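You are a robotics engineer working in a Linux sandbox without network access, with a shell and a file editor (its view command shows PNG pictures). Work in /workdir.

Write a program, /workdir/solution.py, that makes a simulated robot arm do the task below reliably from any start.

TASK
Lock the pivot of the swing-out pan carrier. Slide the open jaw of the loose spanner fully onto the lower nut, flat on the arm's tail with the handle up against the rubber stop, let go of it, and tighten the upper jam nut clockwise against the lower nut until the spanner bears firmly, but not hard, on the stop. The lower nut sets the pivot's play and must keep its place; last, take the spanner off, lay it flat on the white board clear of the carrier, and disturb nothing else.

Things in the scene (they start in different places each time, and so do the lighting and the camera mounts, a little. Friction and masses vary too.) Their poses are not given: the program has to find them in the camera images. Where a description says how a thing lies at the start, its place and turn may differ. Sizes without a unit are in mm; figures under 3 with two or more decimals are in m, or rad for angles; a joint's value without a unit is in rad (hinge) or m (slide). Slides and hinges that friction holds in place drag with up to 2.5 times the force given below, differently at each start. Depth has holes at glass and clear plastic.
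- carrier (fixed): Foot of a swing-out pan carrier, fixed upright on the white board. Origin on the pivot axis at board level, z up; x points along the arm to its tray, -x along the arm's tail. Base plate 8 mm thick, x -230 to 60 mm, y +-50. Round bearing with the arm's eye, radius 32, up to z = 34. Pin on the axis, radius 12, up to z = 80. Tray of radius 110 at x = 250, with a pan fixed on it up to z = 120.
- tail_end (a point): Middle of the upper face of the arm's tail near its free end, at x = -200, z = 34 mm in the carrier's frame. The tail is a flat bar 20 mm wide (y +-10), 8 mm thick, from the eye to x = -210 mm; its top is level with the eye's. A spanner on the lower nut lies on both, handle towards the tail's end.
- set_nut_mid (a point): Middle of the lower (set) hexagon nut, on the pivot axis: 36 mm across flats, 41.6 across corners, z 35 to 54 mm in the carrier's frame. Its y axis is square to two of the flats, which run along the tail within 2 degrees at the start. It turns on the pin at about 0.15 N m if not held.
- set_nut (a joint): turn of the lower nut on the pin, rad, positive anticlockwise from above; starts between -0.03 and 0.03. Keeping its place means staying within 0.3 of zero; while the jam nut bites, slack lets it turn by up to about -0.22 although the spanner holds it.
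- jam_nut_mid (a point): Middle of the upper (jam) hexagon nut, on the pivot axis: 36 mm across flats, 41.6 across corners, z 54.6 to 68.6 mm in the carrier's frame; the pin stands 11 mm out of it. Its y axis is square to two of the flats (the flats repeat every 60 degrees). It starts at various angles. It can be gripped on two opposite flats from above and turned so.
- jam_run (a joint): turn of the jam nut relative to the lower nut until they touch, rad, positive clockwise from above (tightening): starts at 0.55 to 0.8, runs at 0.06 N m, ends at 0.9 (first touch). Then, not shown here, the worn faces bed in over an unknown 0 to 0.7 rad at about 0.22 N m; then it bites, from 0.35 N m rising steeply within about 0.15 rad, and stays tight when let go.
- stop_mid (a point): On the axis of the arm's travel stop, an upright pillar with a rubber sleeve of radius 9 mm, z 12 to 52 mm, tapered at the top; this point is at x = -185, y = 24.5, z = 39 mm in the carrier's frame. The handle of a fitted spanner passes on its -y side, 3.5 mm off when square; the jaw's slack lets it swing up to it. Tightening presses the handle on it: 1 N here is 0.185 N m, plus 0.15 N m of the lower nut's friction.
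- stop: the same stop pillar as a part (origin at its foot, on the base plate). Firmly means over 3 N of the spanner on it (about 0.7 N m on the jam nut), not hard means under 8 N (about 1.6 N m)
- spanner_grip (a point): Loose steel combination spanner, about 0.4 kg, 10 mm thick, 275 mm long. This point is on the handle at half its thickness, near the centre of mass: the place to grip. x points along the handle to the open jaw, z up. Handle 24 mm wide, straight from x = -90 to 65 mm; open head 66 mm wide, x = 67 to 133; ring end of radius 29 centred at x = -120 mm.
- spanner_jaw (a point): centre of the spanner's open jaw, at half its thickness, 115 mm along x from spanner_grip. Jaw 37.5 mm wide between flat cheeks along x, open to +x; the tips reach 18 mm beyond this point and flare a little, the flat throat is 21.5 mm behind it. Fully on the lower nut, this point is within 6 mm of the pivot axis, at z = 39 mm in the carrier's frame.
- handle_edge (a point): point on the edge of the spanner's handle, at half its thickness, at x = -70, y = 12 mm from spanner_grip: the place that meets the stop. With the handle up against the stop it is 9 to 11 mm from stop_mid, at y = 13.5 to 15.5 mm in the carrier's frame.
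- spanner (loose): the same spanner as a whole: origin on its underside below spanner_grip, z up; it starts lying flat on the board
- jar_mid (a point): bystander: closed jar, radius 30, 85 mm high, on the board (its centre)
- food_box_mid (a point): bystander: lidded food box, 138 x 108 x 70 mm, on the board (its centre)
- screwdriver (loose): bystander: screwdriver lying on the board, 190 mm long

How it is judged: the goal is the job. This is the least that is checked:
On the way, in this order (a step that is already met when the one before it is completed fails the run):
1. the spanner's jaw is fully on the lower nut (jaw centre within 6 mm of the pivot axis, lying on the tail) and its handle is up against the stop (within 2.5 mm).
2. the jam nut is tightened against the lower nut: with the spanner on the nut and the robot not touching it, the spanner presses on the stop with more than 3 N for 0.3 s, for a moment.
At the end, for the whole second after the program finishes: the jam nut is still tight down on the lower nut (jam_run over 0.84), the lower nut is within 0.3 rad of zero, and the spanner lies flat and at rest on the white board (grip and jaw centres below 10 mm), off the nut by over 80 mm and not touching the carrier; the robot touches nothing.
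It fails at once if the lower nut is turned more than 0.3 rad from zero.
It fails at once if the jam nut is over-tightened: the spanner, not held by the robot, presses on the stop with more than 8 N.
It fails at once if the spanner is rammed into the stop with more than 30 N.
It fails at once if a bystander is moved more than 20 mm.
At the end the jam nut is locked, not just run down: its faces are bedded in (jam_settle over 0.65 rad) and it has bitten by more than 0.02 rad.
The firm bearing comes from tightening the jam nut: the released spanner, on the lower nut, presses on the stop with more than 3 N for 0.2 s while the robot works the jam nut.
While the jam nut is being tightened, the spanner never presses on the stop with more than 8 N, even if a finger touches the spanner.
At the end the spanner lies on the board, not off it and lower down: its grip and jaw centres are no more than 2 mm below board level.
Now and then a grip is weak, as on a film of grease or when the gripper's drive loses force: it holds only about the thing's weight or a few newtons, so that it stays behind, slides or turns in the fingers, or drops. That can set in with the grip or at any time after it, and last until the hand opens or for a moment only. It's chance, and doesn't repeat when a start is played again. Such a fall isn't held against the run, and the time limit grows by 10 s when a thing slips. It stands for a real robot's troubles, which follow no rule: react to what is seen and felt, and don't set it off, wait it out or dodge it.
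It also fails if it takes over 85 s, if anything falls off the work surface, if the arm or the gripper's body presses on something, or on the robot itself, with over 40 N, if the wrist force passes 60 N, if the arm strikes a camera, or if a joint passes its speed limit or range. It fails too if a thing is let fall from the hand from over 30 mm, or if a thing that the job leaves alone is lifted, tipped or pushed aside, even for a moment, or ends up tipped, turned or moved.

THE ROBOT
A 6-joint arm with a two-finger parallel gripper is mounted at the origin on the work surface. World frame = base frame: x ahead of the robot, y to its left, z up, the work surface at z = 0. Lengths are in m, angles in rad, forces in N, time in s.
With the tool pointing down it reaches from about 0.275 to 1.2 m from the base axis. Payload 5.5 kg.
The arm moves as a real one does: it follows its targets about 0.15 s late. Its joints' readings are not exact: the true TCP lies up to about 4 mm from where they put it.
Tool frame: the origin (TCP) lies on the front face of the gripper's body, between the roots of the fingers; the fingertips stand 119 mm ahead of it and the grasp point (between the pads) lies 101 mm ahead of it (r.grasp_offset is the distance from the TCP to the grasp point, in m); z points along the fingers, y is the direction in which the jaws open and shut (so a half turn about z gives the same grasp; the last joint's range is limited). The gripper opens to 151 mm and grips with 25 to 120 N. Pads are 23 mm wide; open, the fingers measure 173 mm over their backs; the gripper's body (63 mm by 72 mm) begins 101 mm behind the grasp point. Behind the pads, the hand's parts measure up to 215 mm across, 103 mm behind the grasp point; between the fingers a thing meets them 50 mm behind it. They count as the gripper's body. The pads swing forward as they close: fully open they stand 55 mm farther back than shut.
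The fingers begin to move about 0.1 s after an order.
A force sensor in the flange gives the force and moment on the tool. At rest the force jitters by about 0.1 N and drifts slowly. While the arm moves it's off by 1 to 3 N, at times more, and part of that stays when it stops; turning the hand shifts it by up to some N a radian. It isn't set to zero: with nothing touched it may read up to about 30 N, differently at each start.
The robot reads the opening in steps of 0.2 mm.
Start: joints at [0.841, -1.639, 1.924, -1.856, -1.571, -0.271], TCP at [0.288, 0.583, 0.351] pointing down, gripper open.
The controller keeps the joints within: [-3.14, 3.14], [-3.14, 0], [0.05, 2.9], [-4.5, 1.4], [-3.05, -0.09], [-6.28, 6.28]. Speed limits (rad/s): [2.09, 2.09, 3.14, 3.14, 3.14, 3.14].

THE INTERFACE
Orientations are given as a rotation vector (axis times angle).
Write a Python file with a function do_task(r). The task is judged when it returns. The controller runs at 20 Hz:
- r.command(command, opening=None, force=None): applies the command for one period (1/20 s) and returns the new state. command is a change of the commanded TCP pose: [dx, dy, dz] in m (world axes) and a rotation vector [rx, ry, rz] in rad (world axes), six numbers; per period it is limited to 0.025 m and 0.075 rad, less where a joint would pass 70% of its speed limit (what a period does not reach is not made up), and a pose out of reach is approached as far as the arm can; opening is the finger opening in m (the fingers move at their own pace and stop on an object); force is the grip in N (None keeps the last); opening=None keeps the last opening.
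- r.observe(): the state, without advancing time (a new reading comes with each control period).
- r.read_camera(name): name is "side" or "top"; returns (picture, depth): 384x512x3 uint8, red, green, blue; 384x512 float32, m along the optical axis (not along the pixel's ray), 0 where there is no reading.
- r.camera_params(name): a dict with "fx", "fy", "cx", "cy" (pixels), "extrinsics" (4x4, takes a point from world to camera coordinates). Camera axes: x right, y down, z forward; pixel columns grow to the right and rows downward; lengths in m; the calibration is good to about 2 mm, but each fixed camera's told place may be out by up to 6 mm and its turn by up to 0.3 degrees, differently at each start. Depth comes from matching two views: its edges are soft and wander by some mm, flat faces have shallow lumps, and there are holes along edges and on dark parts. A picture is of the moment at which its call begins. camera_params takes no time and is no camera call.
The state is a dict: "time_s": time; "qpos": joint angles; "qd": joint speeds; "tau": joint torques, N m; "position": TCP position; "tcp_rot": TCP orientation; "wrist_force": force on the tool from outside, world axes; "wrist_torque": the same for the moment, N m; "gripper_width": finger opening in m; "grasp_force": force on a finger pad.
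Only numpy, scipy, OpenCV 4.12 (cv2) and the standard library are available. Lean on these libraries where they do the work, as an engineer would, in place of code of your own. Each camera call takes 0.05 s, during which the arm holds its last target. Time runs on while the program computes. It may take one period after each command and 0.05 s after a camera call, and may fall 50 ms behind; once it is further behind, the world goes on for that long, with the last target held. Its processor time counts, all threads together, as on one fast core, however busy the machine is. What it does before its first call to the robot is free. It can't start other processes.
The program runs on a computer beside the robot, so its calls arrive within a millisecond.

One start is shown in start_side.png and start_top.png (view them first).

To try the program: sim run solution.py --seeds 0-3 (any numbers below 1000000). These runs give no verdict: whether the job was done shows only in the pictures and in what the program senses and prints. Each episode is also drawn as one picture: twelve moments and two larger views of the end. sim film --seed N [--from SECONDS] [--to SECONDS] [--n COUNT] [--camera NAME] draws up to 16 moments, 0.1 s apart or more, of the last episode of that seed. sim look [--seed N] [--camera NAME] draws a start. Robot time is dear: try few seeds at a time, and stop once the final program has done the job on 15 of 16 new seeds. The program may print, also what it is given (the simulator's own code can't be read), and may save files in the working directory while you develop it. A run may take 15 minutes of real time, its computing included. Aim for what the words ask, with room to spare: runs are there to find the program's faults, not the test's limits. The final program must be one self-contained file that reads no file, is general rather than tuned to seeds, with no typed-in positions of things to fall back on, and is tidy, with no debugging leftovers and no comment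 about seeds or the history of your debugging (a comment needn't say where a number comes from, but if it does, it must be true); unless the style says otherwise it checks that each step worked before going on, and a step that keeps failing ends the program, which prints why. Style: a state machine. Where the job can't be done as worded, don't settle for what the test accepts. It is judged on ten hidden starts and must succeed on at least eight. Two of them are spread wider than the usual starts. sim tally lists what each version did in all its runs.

View /workdir/start_side.png

View /workdir/start_top.png

```bash
cd /workdir; ls -la; sim --help; sim run --help; sim look --help; sim film --help; nproc; python3 -c "import cv2,scipy,matplotlib;print(cv2.__version__)"
```

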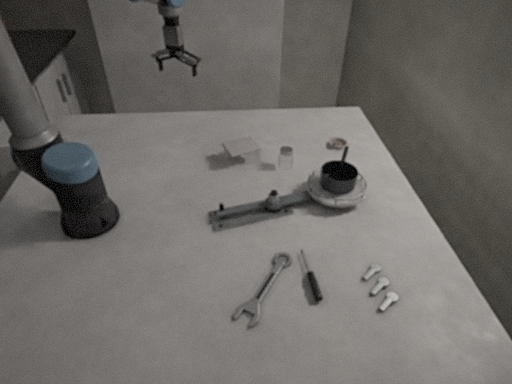

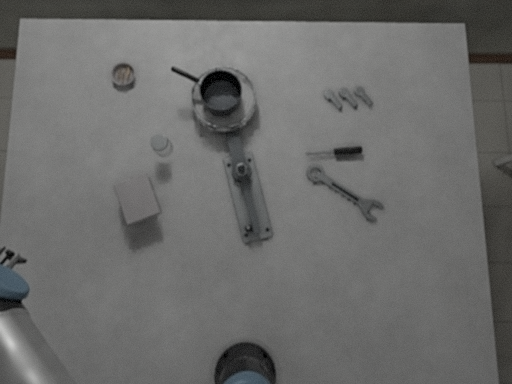

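```text
total 504
drwxr-xr-x  3 agent agent   4096 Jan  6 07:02 .
drwxr-xr-x 23 root  root    4096 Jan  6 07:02 ..
drwxr-xr-x  2 agent agent   4096 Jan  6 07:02 pics
-rw-r--r--  1 agent agent 265750 Jan  1  1970 start_side.png
-rw-r--r--  1 agent agent 236244 Jan  1  1970 start_top.png
usage: sim [-h] {run,look,film,tally} ...

positional arguments:
  {run,look,film,tally}

options:
  -h, --help            show this help message and exit
usage: sim run [-h] [--seeds SEEDS] [--film] program

positional arguments:
  program

options:
  -h, --help     show this help message and exit
  --seeds SEEDS
  --film
usage: sim look [-h] [--seed SEED] [--camera CAMERA]

options:
  -h, --help       show this help message and exit
  --seed SEED
  --camera CAMERA
usage: sim film [-h] [--seed SEED] [--from START] [--to STOP] [--n N]
                [--camera CAMERA]

options:
  -h, --help       show this help message and exit
  --seed SEED
  --from START
  --to STOP
  --n N
  --camera CAMERA
4
Traceback (most recent call last):
  File "<string>", line 1, in <module>
    import cv2,scipy,matplotlib;print(cv2.__version__)
    ^^^^^^^^^^^^^^^^^^^^^^^^^^^
ModuleNotFoundError: No module named 'matplotlib'
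```

```bash
cd /workdir; mkdir -p data; cat > cap.py <<'E'
import numpy as np, pickle, os, time
def do_task(r):
    d={'obs':r.observe(),'go':r.grasp_offset}
    print(d, [a for a in dir(r) if not a.startswith('_')])
    for c in ('top','side'):
        d[c+'_p']=r.camera_params(c)
        d[c]=[r.read_camera(c) for i in range(8)]
        print(d[c+'_p'])
    n=len(os.listdir('data'))
    pickle.dump(d,open('data/cap_%d.pkl'%n,'wb'))
    print(n, r.observe()['time_s'])
E
sim run cap.py --seeds 0-3; ls data pics; sim tally
```

```text
seed 0: ran (2.1 s)
  peaks (forces smoothed over 0.04 s; joint_speed as a share of its limit): {'wrist_N': 0.04, 'joint_speed': 0.0}
  printed:
    {'obs': {'time_s': 0.0, 'qpos': array([ 0.84097895, -1.63871161,  1.92424012, -1.85629182, -1.57080086,
           -0.27105468]), 'qd': array([ 1.27061279e-03, -8.05944291e-04, -1.48377044e-03, -1.76195899e-03,
           -1.81709485e-03, -6.63392785e-05]), 'tau': array([ 1.37847099e-02, -4.02978849e+01, -4.71882285e+01, -4.54260569e+00,
           -1.40345458e-02,  7.40591848e-03]), 'position': array([0.28787631, 0.58276931, 0.35069037]), 'tcp_rot': array([ 2.66834473e+00,  1.65814810e+00, -4.77752690e-05]), 'wrist_force': array([  3.26322436,   6.13016795, -10.25898869]), 'wrist_torque': array([ 0.14343246, -0.18420615, -0.06395859]), 'grasp_force': 0.0, 'gripper_width': 0.15087699999999998}, 'go': 0.1007} ['PlanningError', 'camera_params', 'command', 'grasp_offset', 'observe', 'read_camera']
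    {'fx': 364.04474391247294, 'fy': 364.04474391247294, 'cx': 252.4137385458486, 'cy': 193.9375780640928, 'extrinsics': array([[-0.00731278, -0.99997166,  0.0017906 , -0.01597173],
           [-0.98732576,  0.00693639, -0.15855512,  0.57223672],
           [ 0.1585382 , -0.00292739, -0.9873485 ,  1.12136077],
           [ 0.        ,  0.        ,  0.        ,  1.        ]])}
    {'fx': 376.79241333135116, 'fy': 376.79241333135116, 'cx': 256.73595060760357, 'cy': 196.81217624046545, 'extrinsics': array([[ 0.99493804, -0.10026426,  0.00673556, -0.56907958],
           [-0.05834721, -0.63095877, -0.77361918,  0.07314219],
           [ 0.08181621,  0.76931015, -0.63361502,  1.28109642],
           [ 0.        ,  0.        ,  0.        ,  1.        ]])}
    1 0.8
seed 1: ran (2.1 s)
  peaks (forces smoothed over 0.04 s; joint_speed as a share of its limit): {'wrist_N': 0.04, 'joint_speed': 0.0}
  printed:
    {'obs': {'time_s': 0.0, 'qpos': array([ 0.84100451, -1.63868819,  1.92420448, -1.85631725, -1.57079364,
           -0.27098709]), 'qd': array([-0.00048542,  0.00043194, -0.00110924, -0.00081078,  0.00306941,
            0.00214938]), 'tau': array([ 1.78158404e-02, -4.03222611e+01, -4.71790281e+01, -4.53984506e+00,
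            6.50719767e-03,  1.72810855e-02]), 'position': array([0.28787782, 0.58279804, 0.35070255]), 'tcp_rot': array([-2.66838787e+00, -1.65809716e+00, -5.79888081e-06]), 'wrist_force': array([ 0.87372174, -5.94513328, -2.64814581]), 'wrist_torque': array([-0.05806414,  0.02885158, -0.07679566]), 'grasp_force': 0.0, 'gripper_width': 0.15087699999999998}, 'go': 0.1007} ['PlanningError', 'camera_params', 'command', 'grasp_offset', 'observe', 'read_camera']
    {'fx': 364.04474391247294, 'fy': 364.04474391247294, 'cx': 252.4137385458486, 'cy': 193.9375780640928, 'extrinsics': array([[-1.99132809e-02, -9.99793137e-01, -4.14056661e-03,
             6.32285817e-03],
           [-9.85742514e-01,  2.03251655e-02, -1.67028693e-01,
             5.68043880e-01],
           [ 1.67078298e-01,  7.55443271e-04, -9.85943341e-01,
             1.14011332e+00],
           [ 0.00000000e+00,  0.00000000e+00,  0.00000000e+00,
             1.00000000e+00]])}
    {'fx': 376.79241333135116, 'fy': 376.79241333135116, 'cx': 256.73595060760357, 'cy': 196.81217624046545, 'extrinsics': array([[ 0.992163  , -0.12305321, -0.02169061, -0.56319843],
           [-0.09560055, -0.63580982, -0.76590235,  0.0990373 ],
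           [ 0.08045564,  0.76197361, -0.64259093,  1.28062929],
           [ 0.        ,  0.        ,  0.        ,  1.        ]])}
    2 0.8
seed 2: ran (2.1 s)
  peaks (forces smoothed over 0.04 s; joint_speed as a share of its limit): {'wrist_N': 0.04, 'joint_speed': 0.0}
  printed:
    {'obs': {'time_s': 0.0, 'qpos': array([ 0.8410389 , -1.63868731,  1.92422092, -1.8562942 , -1.57082145,
           -0.27096659]), 'qd': array([-0.00080209, -0.00115352,  0.00267405,  0.00021112,  0.00183897,
           -0.00193355]), 'tau': array([ 1.38514898e-02, -4.03386470e+01, -4.71889550e+01, -4.54297628e+00,
           -1.23477931e-02, -1.34201807e-02]), 'position': array([0.28785454, 0.5827926 , 0.35068826]), 'tcp_rot': array([ 2.66835064e+00,  1.65809972e+00, -4.27649103e-05]), 'wrist_force': array([-0.24525014, -2.18237217, -8.83088299]), 'wrist_torque': array([ 0.08968516,  0.11295431, -0.02973472]), 'grasp_force': 0.0, 'gripper_width': 0.15087699999999998}, 'go': 0.1007} ['PlanningError', 'camera_params', 'command', 'grasp_offset', 'observe', 'read_camera']
    {'fx': 364.04474391247294, 'fy': 364.04474391247294, 'cx': 252.4137385458486, 'cy': 193.9375780640928, 'extrinsics': array([[ 0.01443539, -0.99952562,  0.02720586, -0.02794343],
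           [-0.98658775, -0.01866238, -0.16216145,  0.57463939],
           [ 0.16259225, -0.0245001 , -0.98638912,  1.14595521],
           [ 0.        ,  0.        ,  0.        ,  1.        ]])}
    {'fx': 376.79241333135116, 'fy': 376.79241333135116, 'cx': 256.73595060760357, 'cy': 196.81217624046545, 'extrinsics': array([[ 0.99336734, -0.1144112 ,  0.01146309, -0.58076149],
           [-0.06680608, -0.65541461, -0.75230887,  0.07303087],
           [ 0.09358564,  0.74655326, -0.65871083,  1.28541245],
           [ 0.        ,  0.        ,  0.        ,  1.        ]])}
    3 0.8
seed 3: ran (2.1 s)
  peaks (forces smoothed over 0.04 s; joint_speed as a share of its limit): {'wrist_N': 0.04, 'joint_speed': 0.0}
  printed:
    {'obs': {'time_s': 0.0, 'qpos': array([ 0.84101412, -1.63869191,  1.92419539, -1.8562971 , -1.57075925,
           -0.27100056]), 'qd': array([-0.00122029,  0.00125307,  0.00133713,  0.00071661, -0.00020137,
           -0.00133722]), 'tau': array([-1.70703318e-03, -4.03661771e+01, -4.71931429e+01, -4.52212105e+00,
           -3.57575934e-03, -2.69556059e-03]), 'position': array([0.2878635 , 0.58280556, 0.35070854]), 'tcp_rot': array([-2.66834246e+00, -1.65811162e+00,  2.04521300e-05]), 'wrist_force': array([2.92420012, 0.06084199, 0.41488706]), 'wrist_torque': array([-0.00019994, -0.03898288, -0.01566326]), 'grasp_force': 0.0, 'gripper_width': 0.15087699999999998}, 'go': 0.1007} ['PlanningError', 'camera_params', 'command', 'grasp_offset', 'observe', 'read_camera']
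    {'fx': 364.04474391247294, 'fy': 364.04474391247294, 'cx': 252.4137385458486, 'cy': 193.9375780640928, 'extrinsics': array([[ 0.02323081, -0.99970513, -0.00706974, -0.00641851],
           [-0.99089745, -0.02208704, -0.1327946 ,  0.55302574],
           [ 0.1325993 ,  0.01009031, -0.99111836,  1.16214093],
           [ 0.        ,  0.        ,  0.        ,  1.        ]])}
    {'fx': 376.79241333135116, 'fy': 376.79241333135116, 'cx': 256.73595060760357, 'cy': 196.81217624046545, 'extrinsics': array([[ 0.9938608 , -0.11028977,  0.00876744, -0.55738738],
           [-0.06398357, -0.63760698, -0.7677001 ,  0.07841476],
           [ 0.09025965,  0.76242607, -0.64074931,  1.26063166],
           [ 0.        ,  0.        ,  0.        ,  1.        ]])}
    0 0.8
4 run
data:
cap_0.pkl
cap_1.pkl
cap_2.pkl
cap_3.pkl

pics:
version 1, cap.py: 4 runs, on seeds 0-3; peak wrist force 0 N, highest fall 0 mm, largest shift of a thing to be left alone 0 mm
The program as it stands hasn't run.
```

```bash
cd /workdir; cat > viz.py <<'E'
import numpy as np, pickle, cv2,sys
def cloud(dep,p):
    v,u=np.mgrid[:384,:512]
    P=np.stack([(u-p['cx'])/p['fx']*dep,(v-p['cy'])/p['fy']*dep,dep],-1)
    E=p['extrinsics']; return (P-E[:3,3])@E[:3,:3]
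def avg(fr):
    im=np.mean([f[0] for f in fr],0); D=np.array([f[1] for f in fr]); n=(D>0).sum(0)
    return im, D.sum(0)/np.maximum(n,1)
if __name__=='__main__':
  for i in range(4):
    d=pickle.load(open(f'data/cap_{i}.pkl','rb'))
    rows=[]
    for c,(a,b,e,f) in (('top',(40,280,90,420)),('side',(110,350,150,480))):
        im,dep=avg(d[c]); W=cloud(dep,d[c+'_p'])
        D=np.array([f[1] for f in d[c]]); print(c,'temporal std',np.median(D.std(0)[150:250,150:350]), 'img',np.array([f[0] for f in d[c]]).std(0).mean(), 'z',np.percentile(W[200:300,150:350,2],[5,25,50,75]))
        h=cv2.applyColorMap(np.clip((W[...,2]+.01)/.09*255,0,255).astype('u1'),cv2.COLORMAP_TURBO); h[dep==0]=0
        row=np.hstack([np.clip(im[a:b,e:f,::-1]*1.5,0,255).astype('u1'),h[a:b,e:f]])
        rows.append(cv2.resize(row,None,fx=3,fy=3,interpolation=cv2.INTER_CUBIC))
    cv2.imwrite(f'pics/v{i}.png',np.vstack(rows))
E
python3 viz.py
```

View /workdir/pics/v0.png

View /workdir/pics/v2.png

```text
top temporal std 0.0022535017 img 2.029304362144634 z [-1.25851423e-03  9.44761307e-05  1.07928538e-03  2.10179625e-03]
side temporal std 0.002765148 img 2.5637482762337482 z [-0.00598923 -0.00452526 -0.00361849 -0.00253872]
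top temporal std 0.0021876465 img 1.9331057015988908 z [-1.19885475e-03 -4.61586232e-05  8.64071894e-04  2.17799007e-03]
side temporal std 0.0028576604 img 2.659599198063677 z [-3.14425639e-03 -1.35666228e-03 -2.38753916e-06  8.29860537e-03]
top temporal std 0.0022475033 img 2.0378933445217107 z [-0.00338096 -0.00183941 -0.00066431  0.00069331]
side temporal std 0.002760659 img 2.4848540262641303 z [-0.00397216 -0.00279389 -0.00190772 -0.00089501]
top temporal std 0.002243895 img 2.0868537001355287 z [0.00223189 0.00335882 0.00423476 0.0053317 ]
side temporal std 0.0028371536 img 2.5040582761076227 z [-0.0031818  -0.00168056 -0.00031608  0.0067059 ]
```

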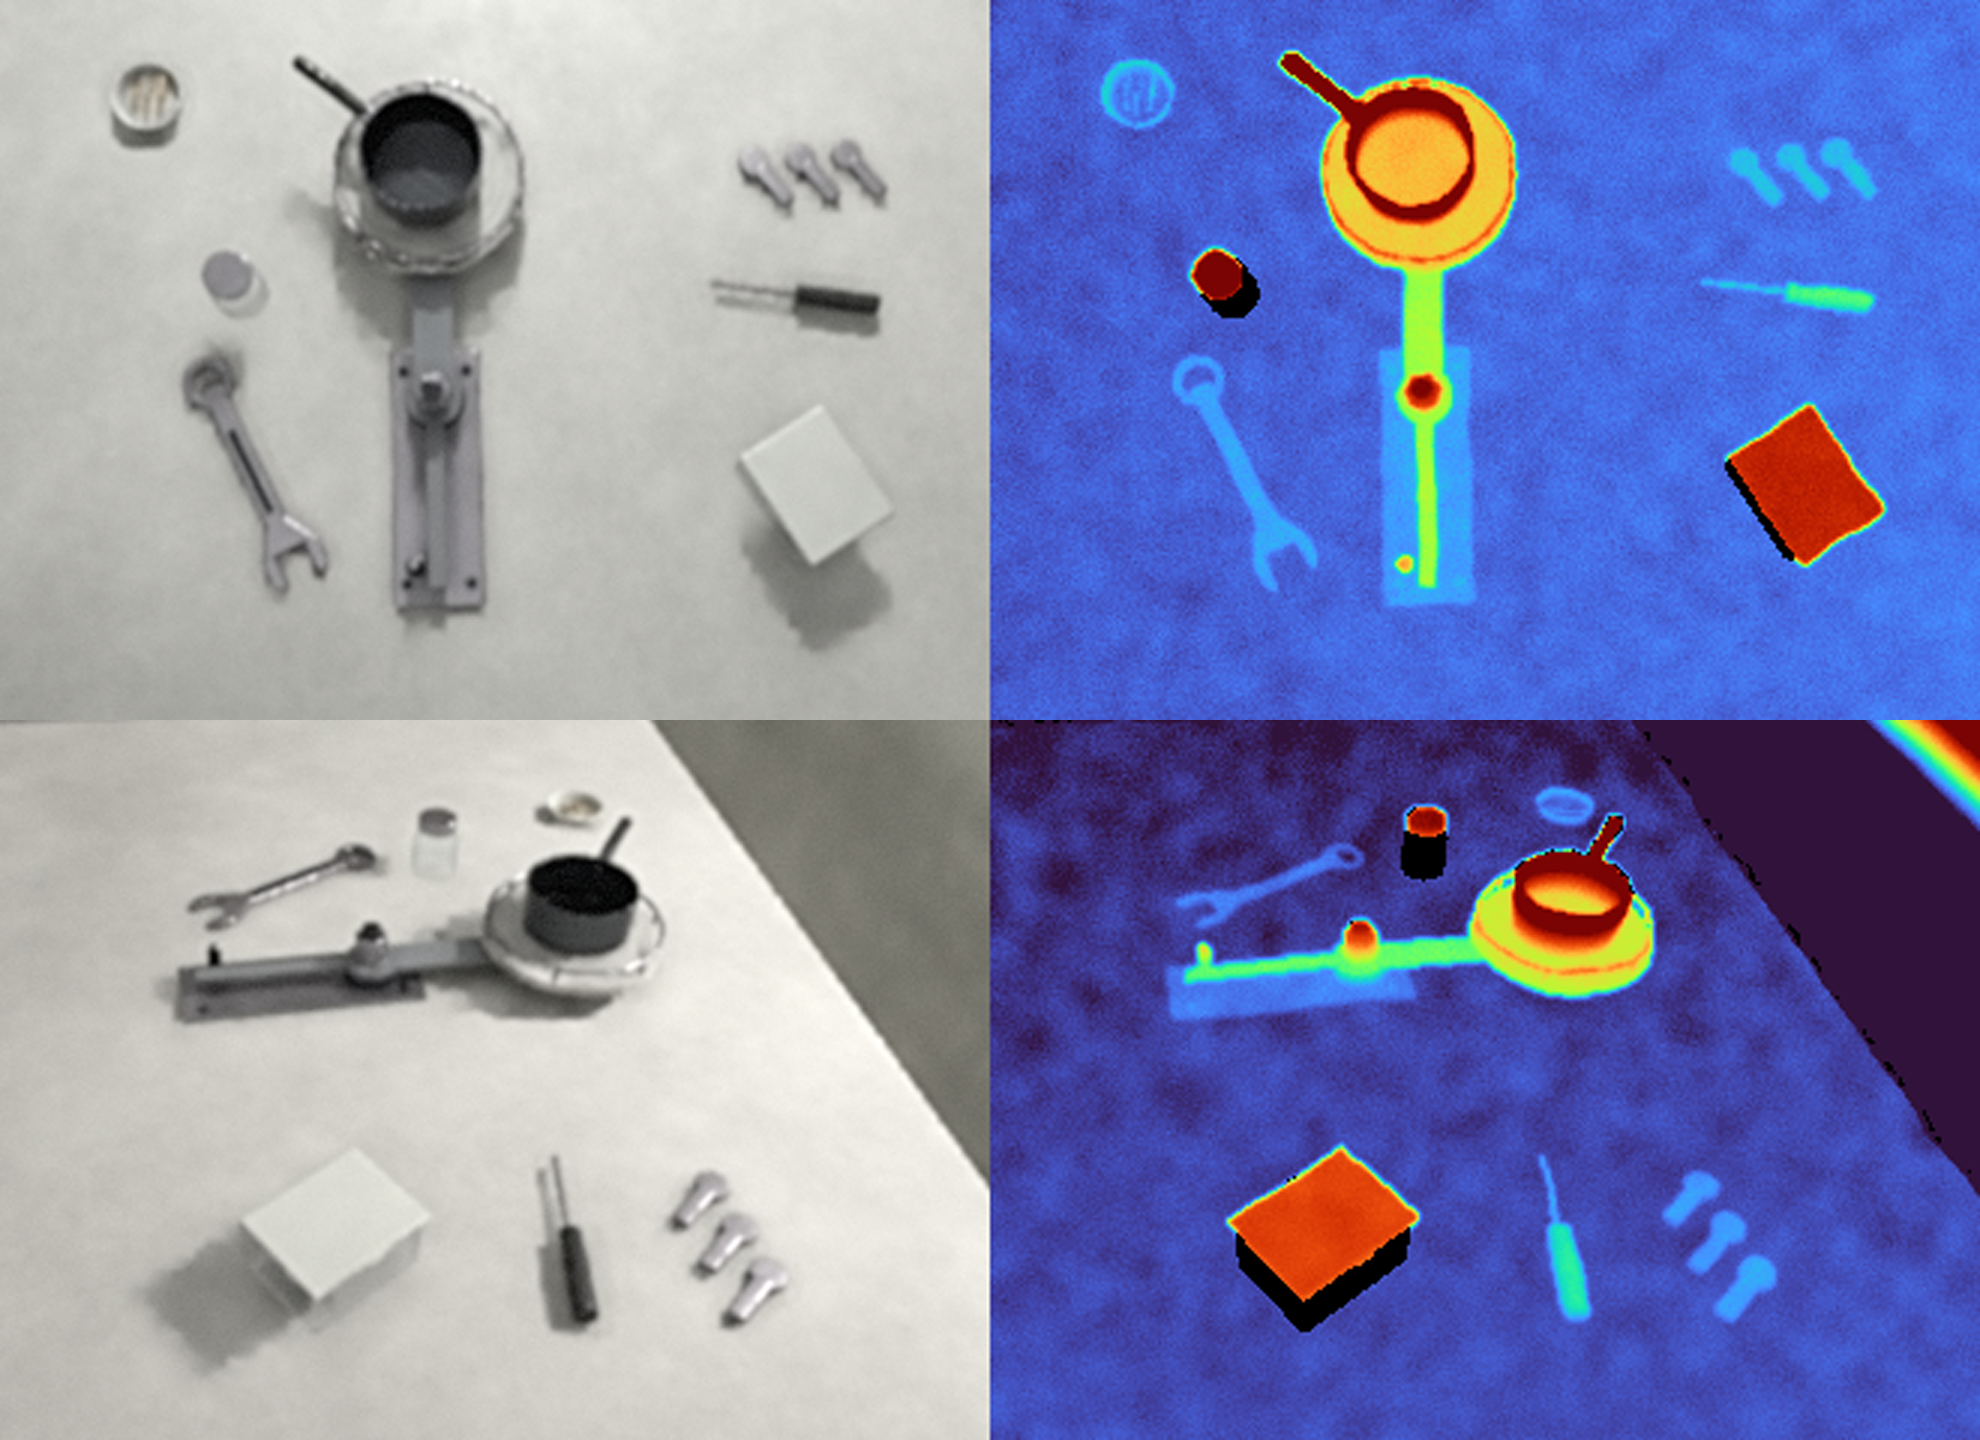

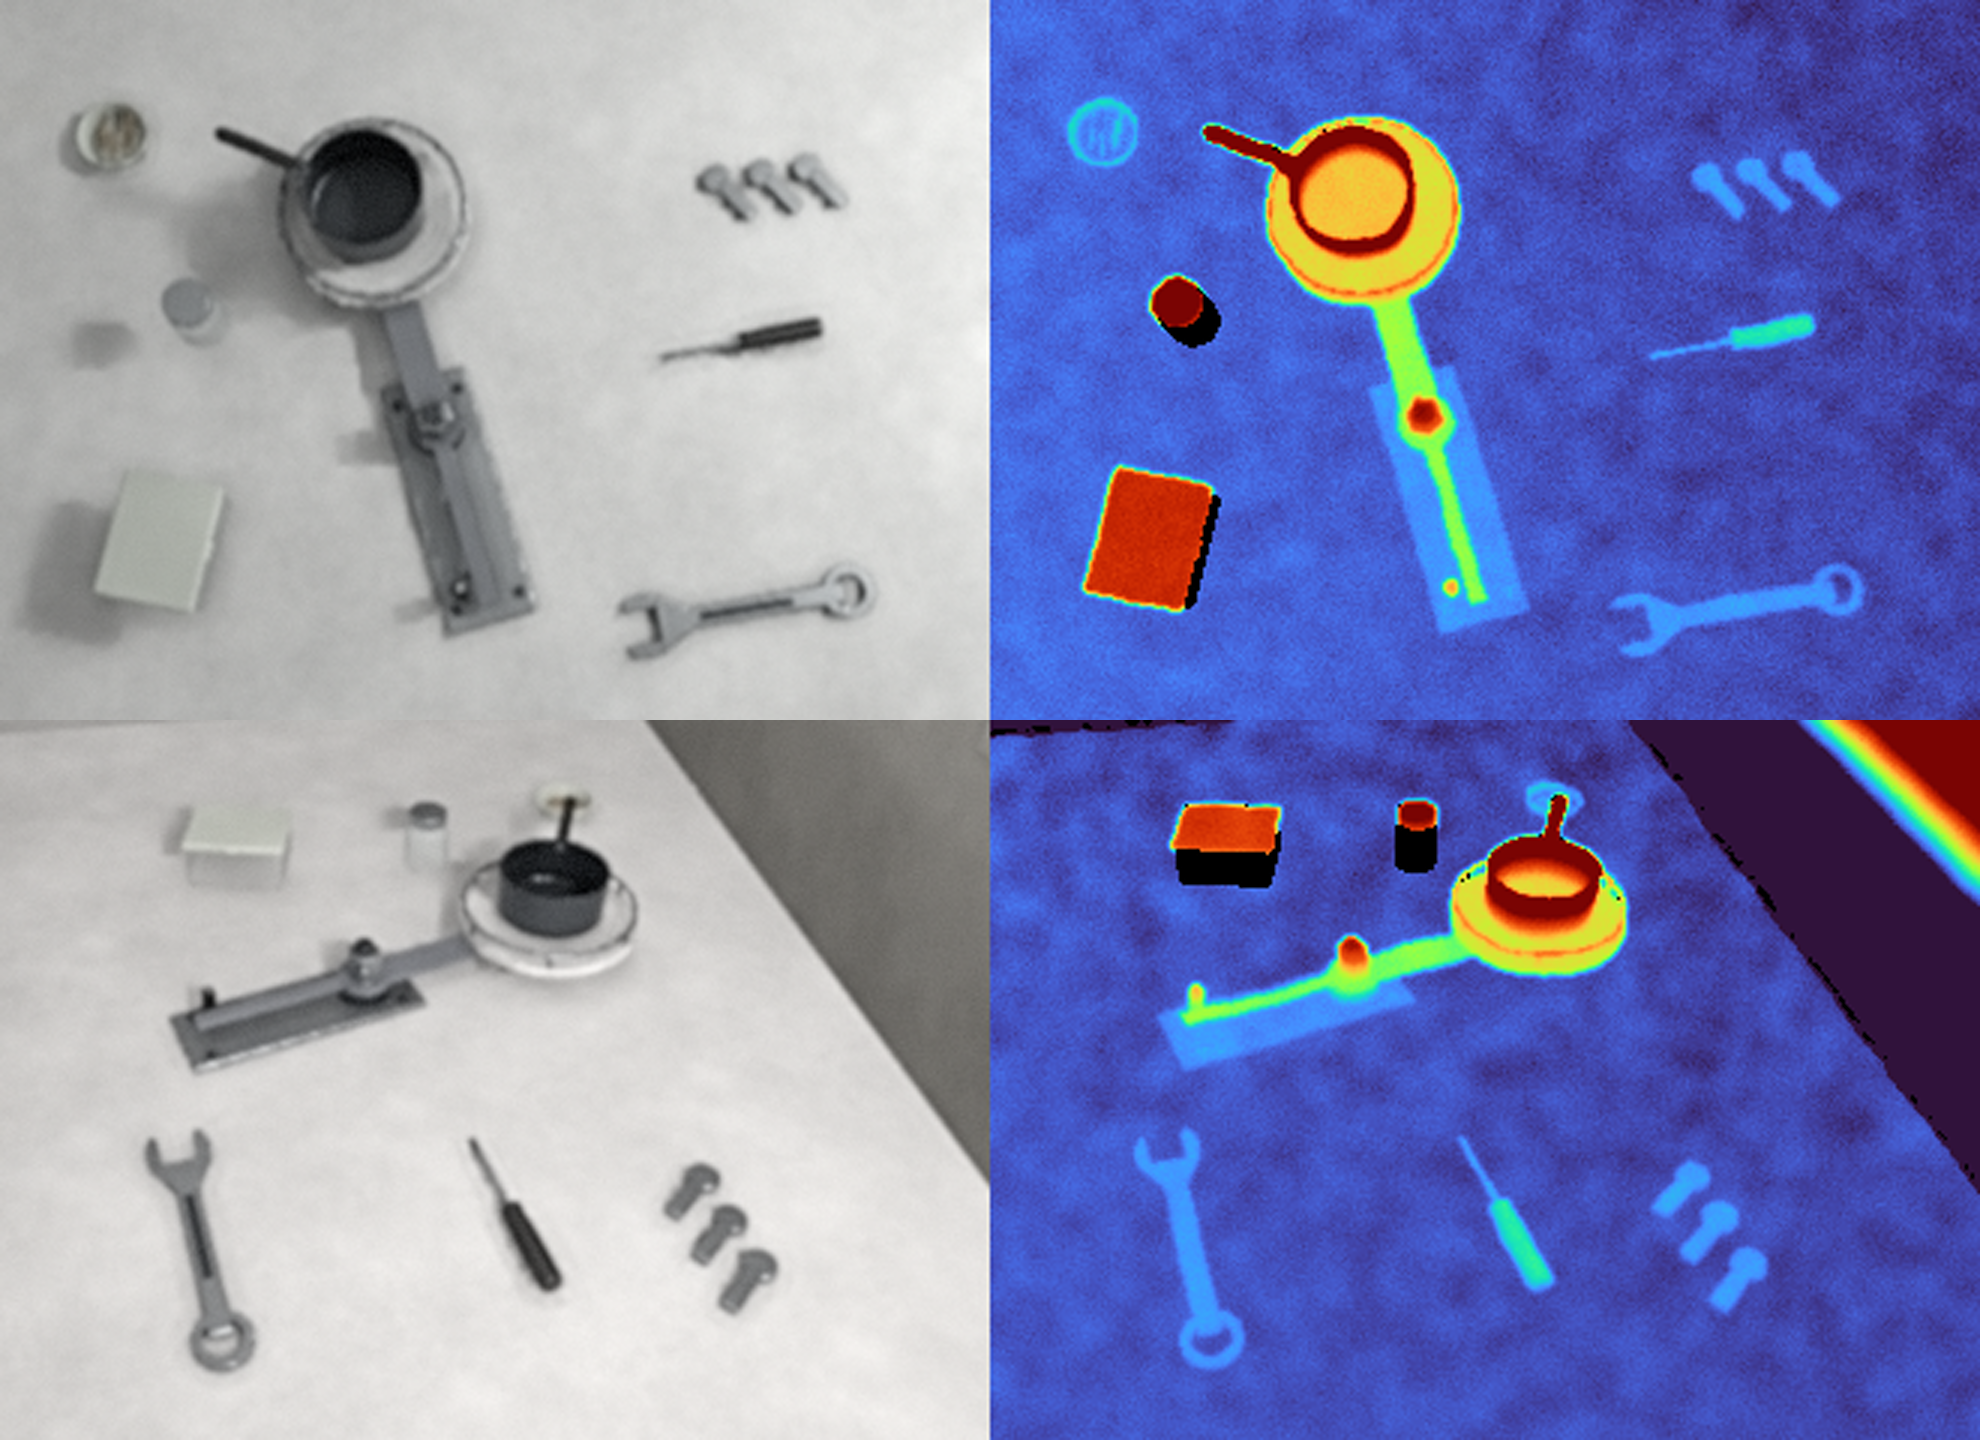

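```bash
cd /workdir; cat > perc.py <<'E'
import cv2
import numpy as np
from scipy.optimize import least_squares
from scipy.spatial.transform import Rotation

CELL = 0.004
MAP_ORIGIN = np.array([0.10, -0.76])
MAP_SHAPE = (280, 380)
SPANNER_T = 0.010

def rot_z(a):
    return Rotation.from_euler("z", a).as_matrix()

def box(x, y, x0, x1, half):
    return np.maximum(np.maximum(x0 - x, x - x1), np.abs(y) - half)

def spanner_outline(x, y):
    handle = box(x, y, -0.100, 0.075, 0.012)
    ring = np.abs(np.hypot(x + 0.120, y) - 0.0235) - 0.0055
    head = np.maximum(box(x, y, 0.067, 0.133, 0.033), (np.abs(y) - 0.012 - (x - 0.067)*0.9) * 0.74)
    head = np.maximum(head, -box(x, y, 0.0935, 0.2, 0.01875))
    return np.minimum(np.minimum(handle, ring), head)

CARRIER_LAYERS = (
    (0.008, lambda x, y: box(x, y, -0.230, 0.060, 0.050)),
    (0.034, lambda x, y: np.minimum(box(x, y, -0.210, 0.0, 0.010), np.hypot(x, y) - 0.032)),
    (0.034, lambda x, y: box(x, y, 0.0, 0.150, 0.020)),
    (0.050, lambda x, y: np.hypot(x + 0.185, y - 0.0245) - 0.008),
    (0.050, lambda x, y: np.hypot(x - 0.250, y) - 0.110),
    (0.0686, lambda x, y: np.hypot(x, y) - 0.019),
    (0.080, lambda x, y: np.hypot(x, y) - 0.012))

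class View:
    def __init__(self, frames, p, level=None):
        depths = np.array([f[1] for f in frames])
        count = (depths > 0).sum(0)
        self.valid = count > len(frames) // 2
        depth = depths.sum(0) / np.maximum(count, 1)
        v, u = np.indices(depth.shape)
        rays = np.dstack([(u - p["cx"]) / p["fx"], (v - p["cy"]) / p["fy"], np.ones(depth.shape)])
        to_world = p["extrinsics"][:3, :3].T
        eye = -to_world @ p["extrinsics"][:3, 3]
        if level is None:
            pts = (eye + (rays * depth[..., None])[::4, ::4] @ to_world.T)[self.valid[::4, ::4]]
            pts = pts[(np.abs(pts[:, 2]) < 0.025) & (np.hypot(pts[:, 0]-0.6, pts[:, 1]) < 0.5)]
            A = np.c_[pts[:, :2], np.ones(len(pts))]
            keep = np.ones(len(pts), bool)
            for tol in (0.008, 0.005, 0.003, 0.003):
                c = np.linalg.lstsq(A[keep], pts[keep, 2], rcond=None)[0]
                keep = np.abs(A @ c - pts[:, 2]) < tol
            level = c
        self.level = level
        tilt = Rotation.from_rotvec([-level[1], level[0], 0]).as_matrix()
        self.eye = eye - [0, 0, level @ [eye[0], eye[1], 1]]
        self.rays = rays @ (tilt @ to_world).T
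        self.points = self.eye + self.rays * depth[..., None]
        self.height = self.points[..., 2]
        self.R=tilt@to_world; self.p=p

    def on_plane(self, mask, z):
        rays = self.rays[mask]
        return self.eye + rays * ((z - self.eye[2]) / rays[:, 2])[:, None]

    def height_map(self):
        pts = self.points[self.valid]
        ij = np.rint((pts[:, :2] - MAP_ORIGIN) / CELL).astype(int)
        ok = ((ij >= 0) & (ij < MAP_SHAPE)).all(1)
        grid = np.full(MAP_SHAPE, -1.0, np.float32)
        np.maximum.at(grid, tuple(ij[ok].T), pts[ok, 2])
        return np.where(grid > -1, grid, cv2.dilate(grid, np.ones((3, 3), np.uint8)))

def to_local(pts, pose):
    c, s = np.cos(pose[2]), np.sin(pose[2])
    dx, dy = pts[..., 0] - pose[0], pts[..., 1] - pose[1]
    return c * dx + s * dy, c * dy - s * dx

def soft(d):
    return 0.5 - 0.5 * np.tanh(d / 0.003)

def search(grid, shape, radius, step):
    n = int(radius / (2*CELL))
    grid = cv2.resize(grid, None, fx=0.5, fy=0.5, interpolation=cv2.INTER_AREA)
    grid = cv2.copyMakeBorder(grid, n, n, n, n, cv2.BORDER_CONSTANT)
    cells = np.moveaxis(np.mgrid[-n:n + 1, -n:n + 1], 0, -1) * 2*CELL
    best = (-np.inf, None)
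    for yaw in np.arange(-np.pi, np.pi, step):
        template = shape(*to_local(cells, (0, 0, yaw))).astype(np.float32)
        _, score, _, (j, i) = cv2.minMaxLoc(cv2.matchTemplate(grid, template, cv2.TM_CCORR))
        if score > best[0]:
            best = (score, np.r_[MAP_ORIGIN + (2*np.array([i, j])+0.5) * CELL, yaw])
    return best

def fit_carrier(view, pose):
    x, y = to_local(view.points, pose)
    mask = view.valid & (box(x, y, -0.25, 0.10, 0.07) < 0)
    mask |= view.valid & (np.abs(np.hypot(x-0.25,y)-0.115)<0.02)&(view.height<0.065)
    layers = [(z, view.on_plane(mask, z), outline) for z, outline in CARRIER_LAYERS]
    seen = view.height[mask]
    def residual(q):
        h = 0.0
        for z, pts, outline in layers:
            h = h + (z - h) * soft(outline(*to_local(pts, q)))
        return h - seen
    f = least_squares(residual, pose, loss="soft_l1", f_scale=0.004, x_scale=[1,1,5], max_nfev=25)
    return f.x, np.median(np.abs(f.fun))

def fit_spanner(view, pose):
    x, y = to_local(view.points, pose)
    mask = view.valid & (spanner_outline(x,y) < 0.02)
    pts = view.on_plane(mask, 0.008); seen = view.height[mask]
    f = least_squares(lambda q: SPANNER_T*soft(spanner_outline(*to_local(pts,q)))-seen, pose, loss="soft_l1", f_scale=0.003, x_scale=[1,1,10], max_nfev=25)
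    return f.x, np.median(np.abs(f.fun))
E
cat > t1.py <<'E'
from perc import *
import pickle,time
np.set_printoptions(precision=4,suppress=True)
rows=[]
for i in range(4):
    d=pickle.load(open(f'data/cap_{i}.pkl','rb'))
    t=time.process_time()
    V={c:View(d[c],d[c+'_p']) for c in ('top','side')}
    g=V['top'].height_map(); print('t',time.process_time()-t, V['top'].level,V['side'].level)
    def cs(x,y):
        m=np.minimum(box(x,y,-.21,.15,.014),np.hypot(x-.25,y)-.11)
        return np.where(m<0,1.,np.where(m<0.04,-.5,0))
    sc,c0=search(((g>0.022)&(g<0.15)).astype('f4'),lambda x,y:cs(x+.075,y),0.33,0.1)
    c0[:2]-=.075*np.array([np.cos(c0[2]),np.sin(c0[2])])
    print('t',time.process_time()-t,sc,c0)
    c0,_=fit_carrier(V['top'],c0)
    C={c:fit_carrier(V[c],c0) for c in V};print(C)
    def ss(x,y):
        m=spanner_outline(x,y); return np.where(m<0,1.,np.where(m<0.02,-.5,0))
    gg=np.clip(g/.01,0,1)*(g<.018)
    sc,s0=search(gg.astype('f4'),ss,0.17,0.1)
    S={c:fit_spanner(V[c],s0) for c in V};print(sc,s0,S)
    print('t',time.process_time()-t)
    v=V['top']
    def rect(pose,z,xr,yr,img,res=0.0005):
        X,Y=np.meshgrid(np.arange(*xr,res),np.arange(yr,-yr,-res))
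        P=np.dstack([X,Y,X*0+z])@rot_z(pose[2]).T+[pose[0],pose[1],0]
        Q=(P-v.eye)@v.R
        return cv2.remap(img,(Q[...,0]/Q[...,2]*v.p['fx']+v.p['cx']).astype('f4'),(Q[...,1]/Q[...,2]*v.p['fy']+v.p['cy']).astype('f4'),cv2.INTER_CUBIC),X,Y
    im=np.clip(np.mean([f[0] for f in d['top']],0)*1.7,0,255).astype('u1')[...,::-1].copy()
    a,X,Y=rect(S['top'][0],.01,(-.16,.15),.05,im); h,_,_=rect(S['top'][0],.01,(-.16,.15),.05,v.height.astype('f4'))
    h=cv2.applyColorMap(np.clip(h/.015*255,0,255).astype('u1'),cv2.COLORMAP_TURBO)
    e=np.abs(spanner_outline(X,Y))<.0003; a[e]=(0,0,255);h[e]=0
    b,X,Y=rect(C['top'][0],.0686,(-.04,.04),.04,im,.0004); k,_,_=rect(C['top'][0],.0686,(-.04,.04),.04,v.height.astype('f4'),.0004)
    k=cv2.applyColorMap(np.clip((k-.03)/.05*255,0,255).astype('u1'),cv2.COLORMAP_TURBO)
    x,y=to_local(v.points,C['top'][0]); print('arm h',np.median(v.height[box(x,y,.06,.12,.008)<0]),'tail',np.median(v.height[box(x,y,-.17,-.06,.004)<0]),'tray',np.median(v.height[np.abs(np.hypot(x-.25,y)-.09)<.005]), 'armw',np.ptp(y[(box(x,y,.07,.12,.05)<0)&(v.height>.017)]))
    rows.append(np.hstack([a[:200,:620],h[:200,:620],b[:200,:200],k[:200,:200]]))
cv2.imwrite('pics/fit.png',np.vstack(rows))
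E
python3 t1.py
```

View /workdir/pics/fit.png

```text
t 0.08538654600000006 [-0.0002 -0.0032  0.001 ] [ 0.0008 -0.0041 -0.0051]
t 0.14352399699999996 636.125 [0.6351 0.0776 0.0584]
{'top': (array([0.627 , 0.0716, 0.0496]), np.float64(0.001186898983598552)), 'side': (array([0.6216, 0.0698, 0.0224]), np.float64(0.001390735314017131))}
77.24275207519531 [ 0.542   0.274  -2.6416] {'top': (array([ 0.5402,  0.2751, -2.6424]), np.float64(0.0008570979306499068)), 'side': (array([ 0.5376,  0.2768, -2.651 ]), np.float64(0.0012376709063880442))}
t 0.359153649
arm h 0.0345977223278614 tail 0.035039545180854725 tray 0.046770982201515876 armw 0.04115915680060861
t 0.08719485199999988 [-0.0002  0.0014  0.0006] [-0.0048  0.003   0.0021]
t 0.14374301499999986 613.4999389648438 [ 0.6393 -0.0929 -0.3416]
{'top': (array([ 0.6257, -0.0925, -0.2935]), np.float64(0.0010505486310402878)), 'side': (array([ 0.619, -0.097, -0.311]), np.float64(0.0014531558241093361))}
81.867919921875 [0.51   0.186  0.8584] {'top': (array([0.5061, 0.1854, 0.8679]), np.float64(0.0008877951349787938)), 'side': (array([0.4982, 0.1835, 0.8673]), np.float64(0.0011880625461159538))}
t 0.364695169
arm h 0.03373186962092589 tail 0.03371701991430753 tray 0.04620702808097299 armw 0.04695727203683814
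t 0.06968709900000003 [-0.0016  0.0051 -0.0005] [-0.0027 -0.0002 -0.0008]
t 0.1401143840000001 645.75 [0.6295 0.0468 0.2584]
{'top': (array([0.6212, 0.0469, 0.2684]), np.float64(0.0010730983010888097)), 'side': (array([0.6219, 0.0352, 0.2483]), np.float64(0.0016375753701927645))}
69.88658905029297 [ 0.414  -0.294   1.7584] {'top': (array([ 0.4102, -0.288 ,  1.72  ]), np.float64(0.0008695198514014034)), 'side': (array([ 0.4126, -0.2926,  1.7174]), np.float64(0.0006808707046505181))}
t 0.3924632119999998
arm h 0.0347356300194992 tail 0.03341780124975924 tray 0.04649279492202574 armw 0.04355269668898276
t 0.06655609600000023 [0.003  0.0002 0.0029] [ 0.0051  0.0024 -0.0032]
t 0.13407700700000014 636.2498779296875 [ 0.6532 -0.0521 -0.2416]
{'top': (array([ 0.6363, -0.0458, -0.246 ]), np.float64(0.0011232542458493894)), 'side': (array([ 0.6304, -0.0469, -0.2635]), np.float64(0.0011746722358153834))}
74.66390991210938 [0.59   0.354  1.8584] {'top': (array([0.5875, 0.3545, 1.9003]), np.float64(0.0009836351783216704)), 'side': (array([0.581 , 0.3574, 1.8868]), np.float64(0.001549840371323252))}
t 0.3426811090000004
arm h 0.03384791011748034 tail 0.03302323224792536 tray 0.04626046771553427 armw 0.044554464001064054
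```

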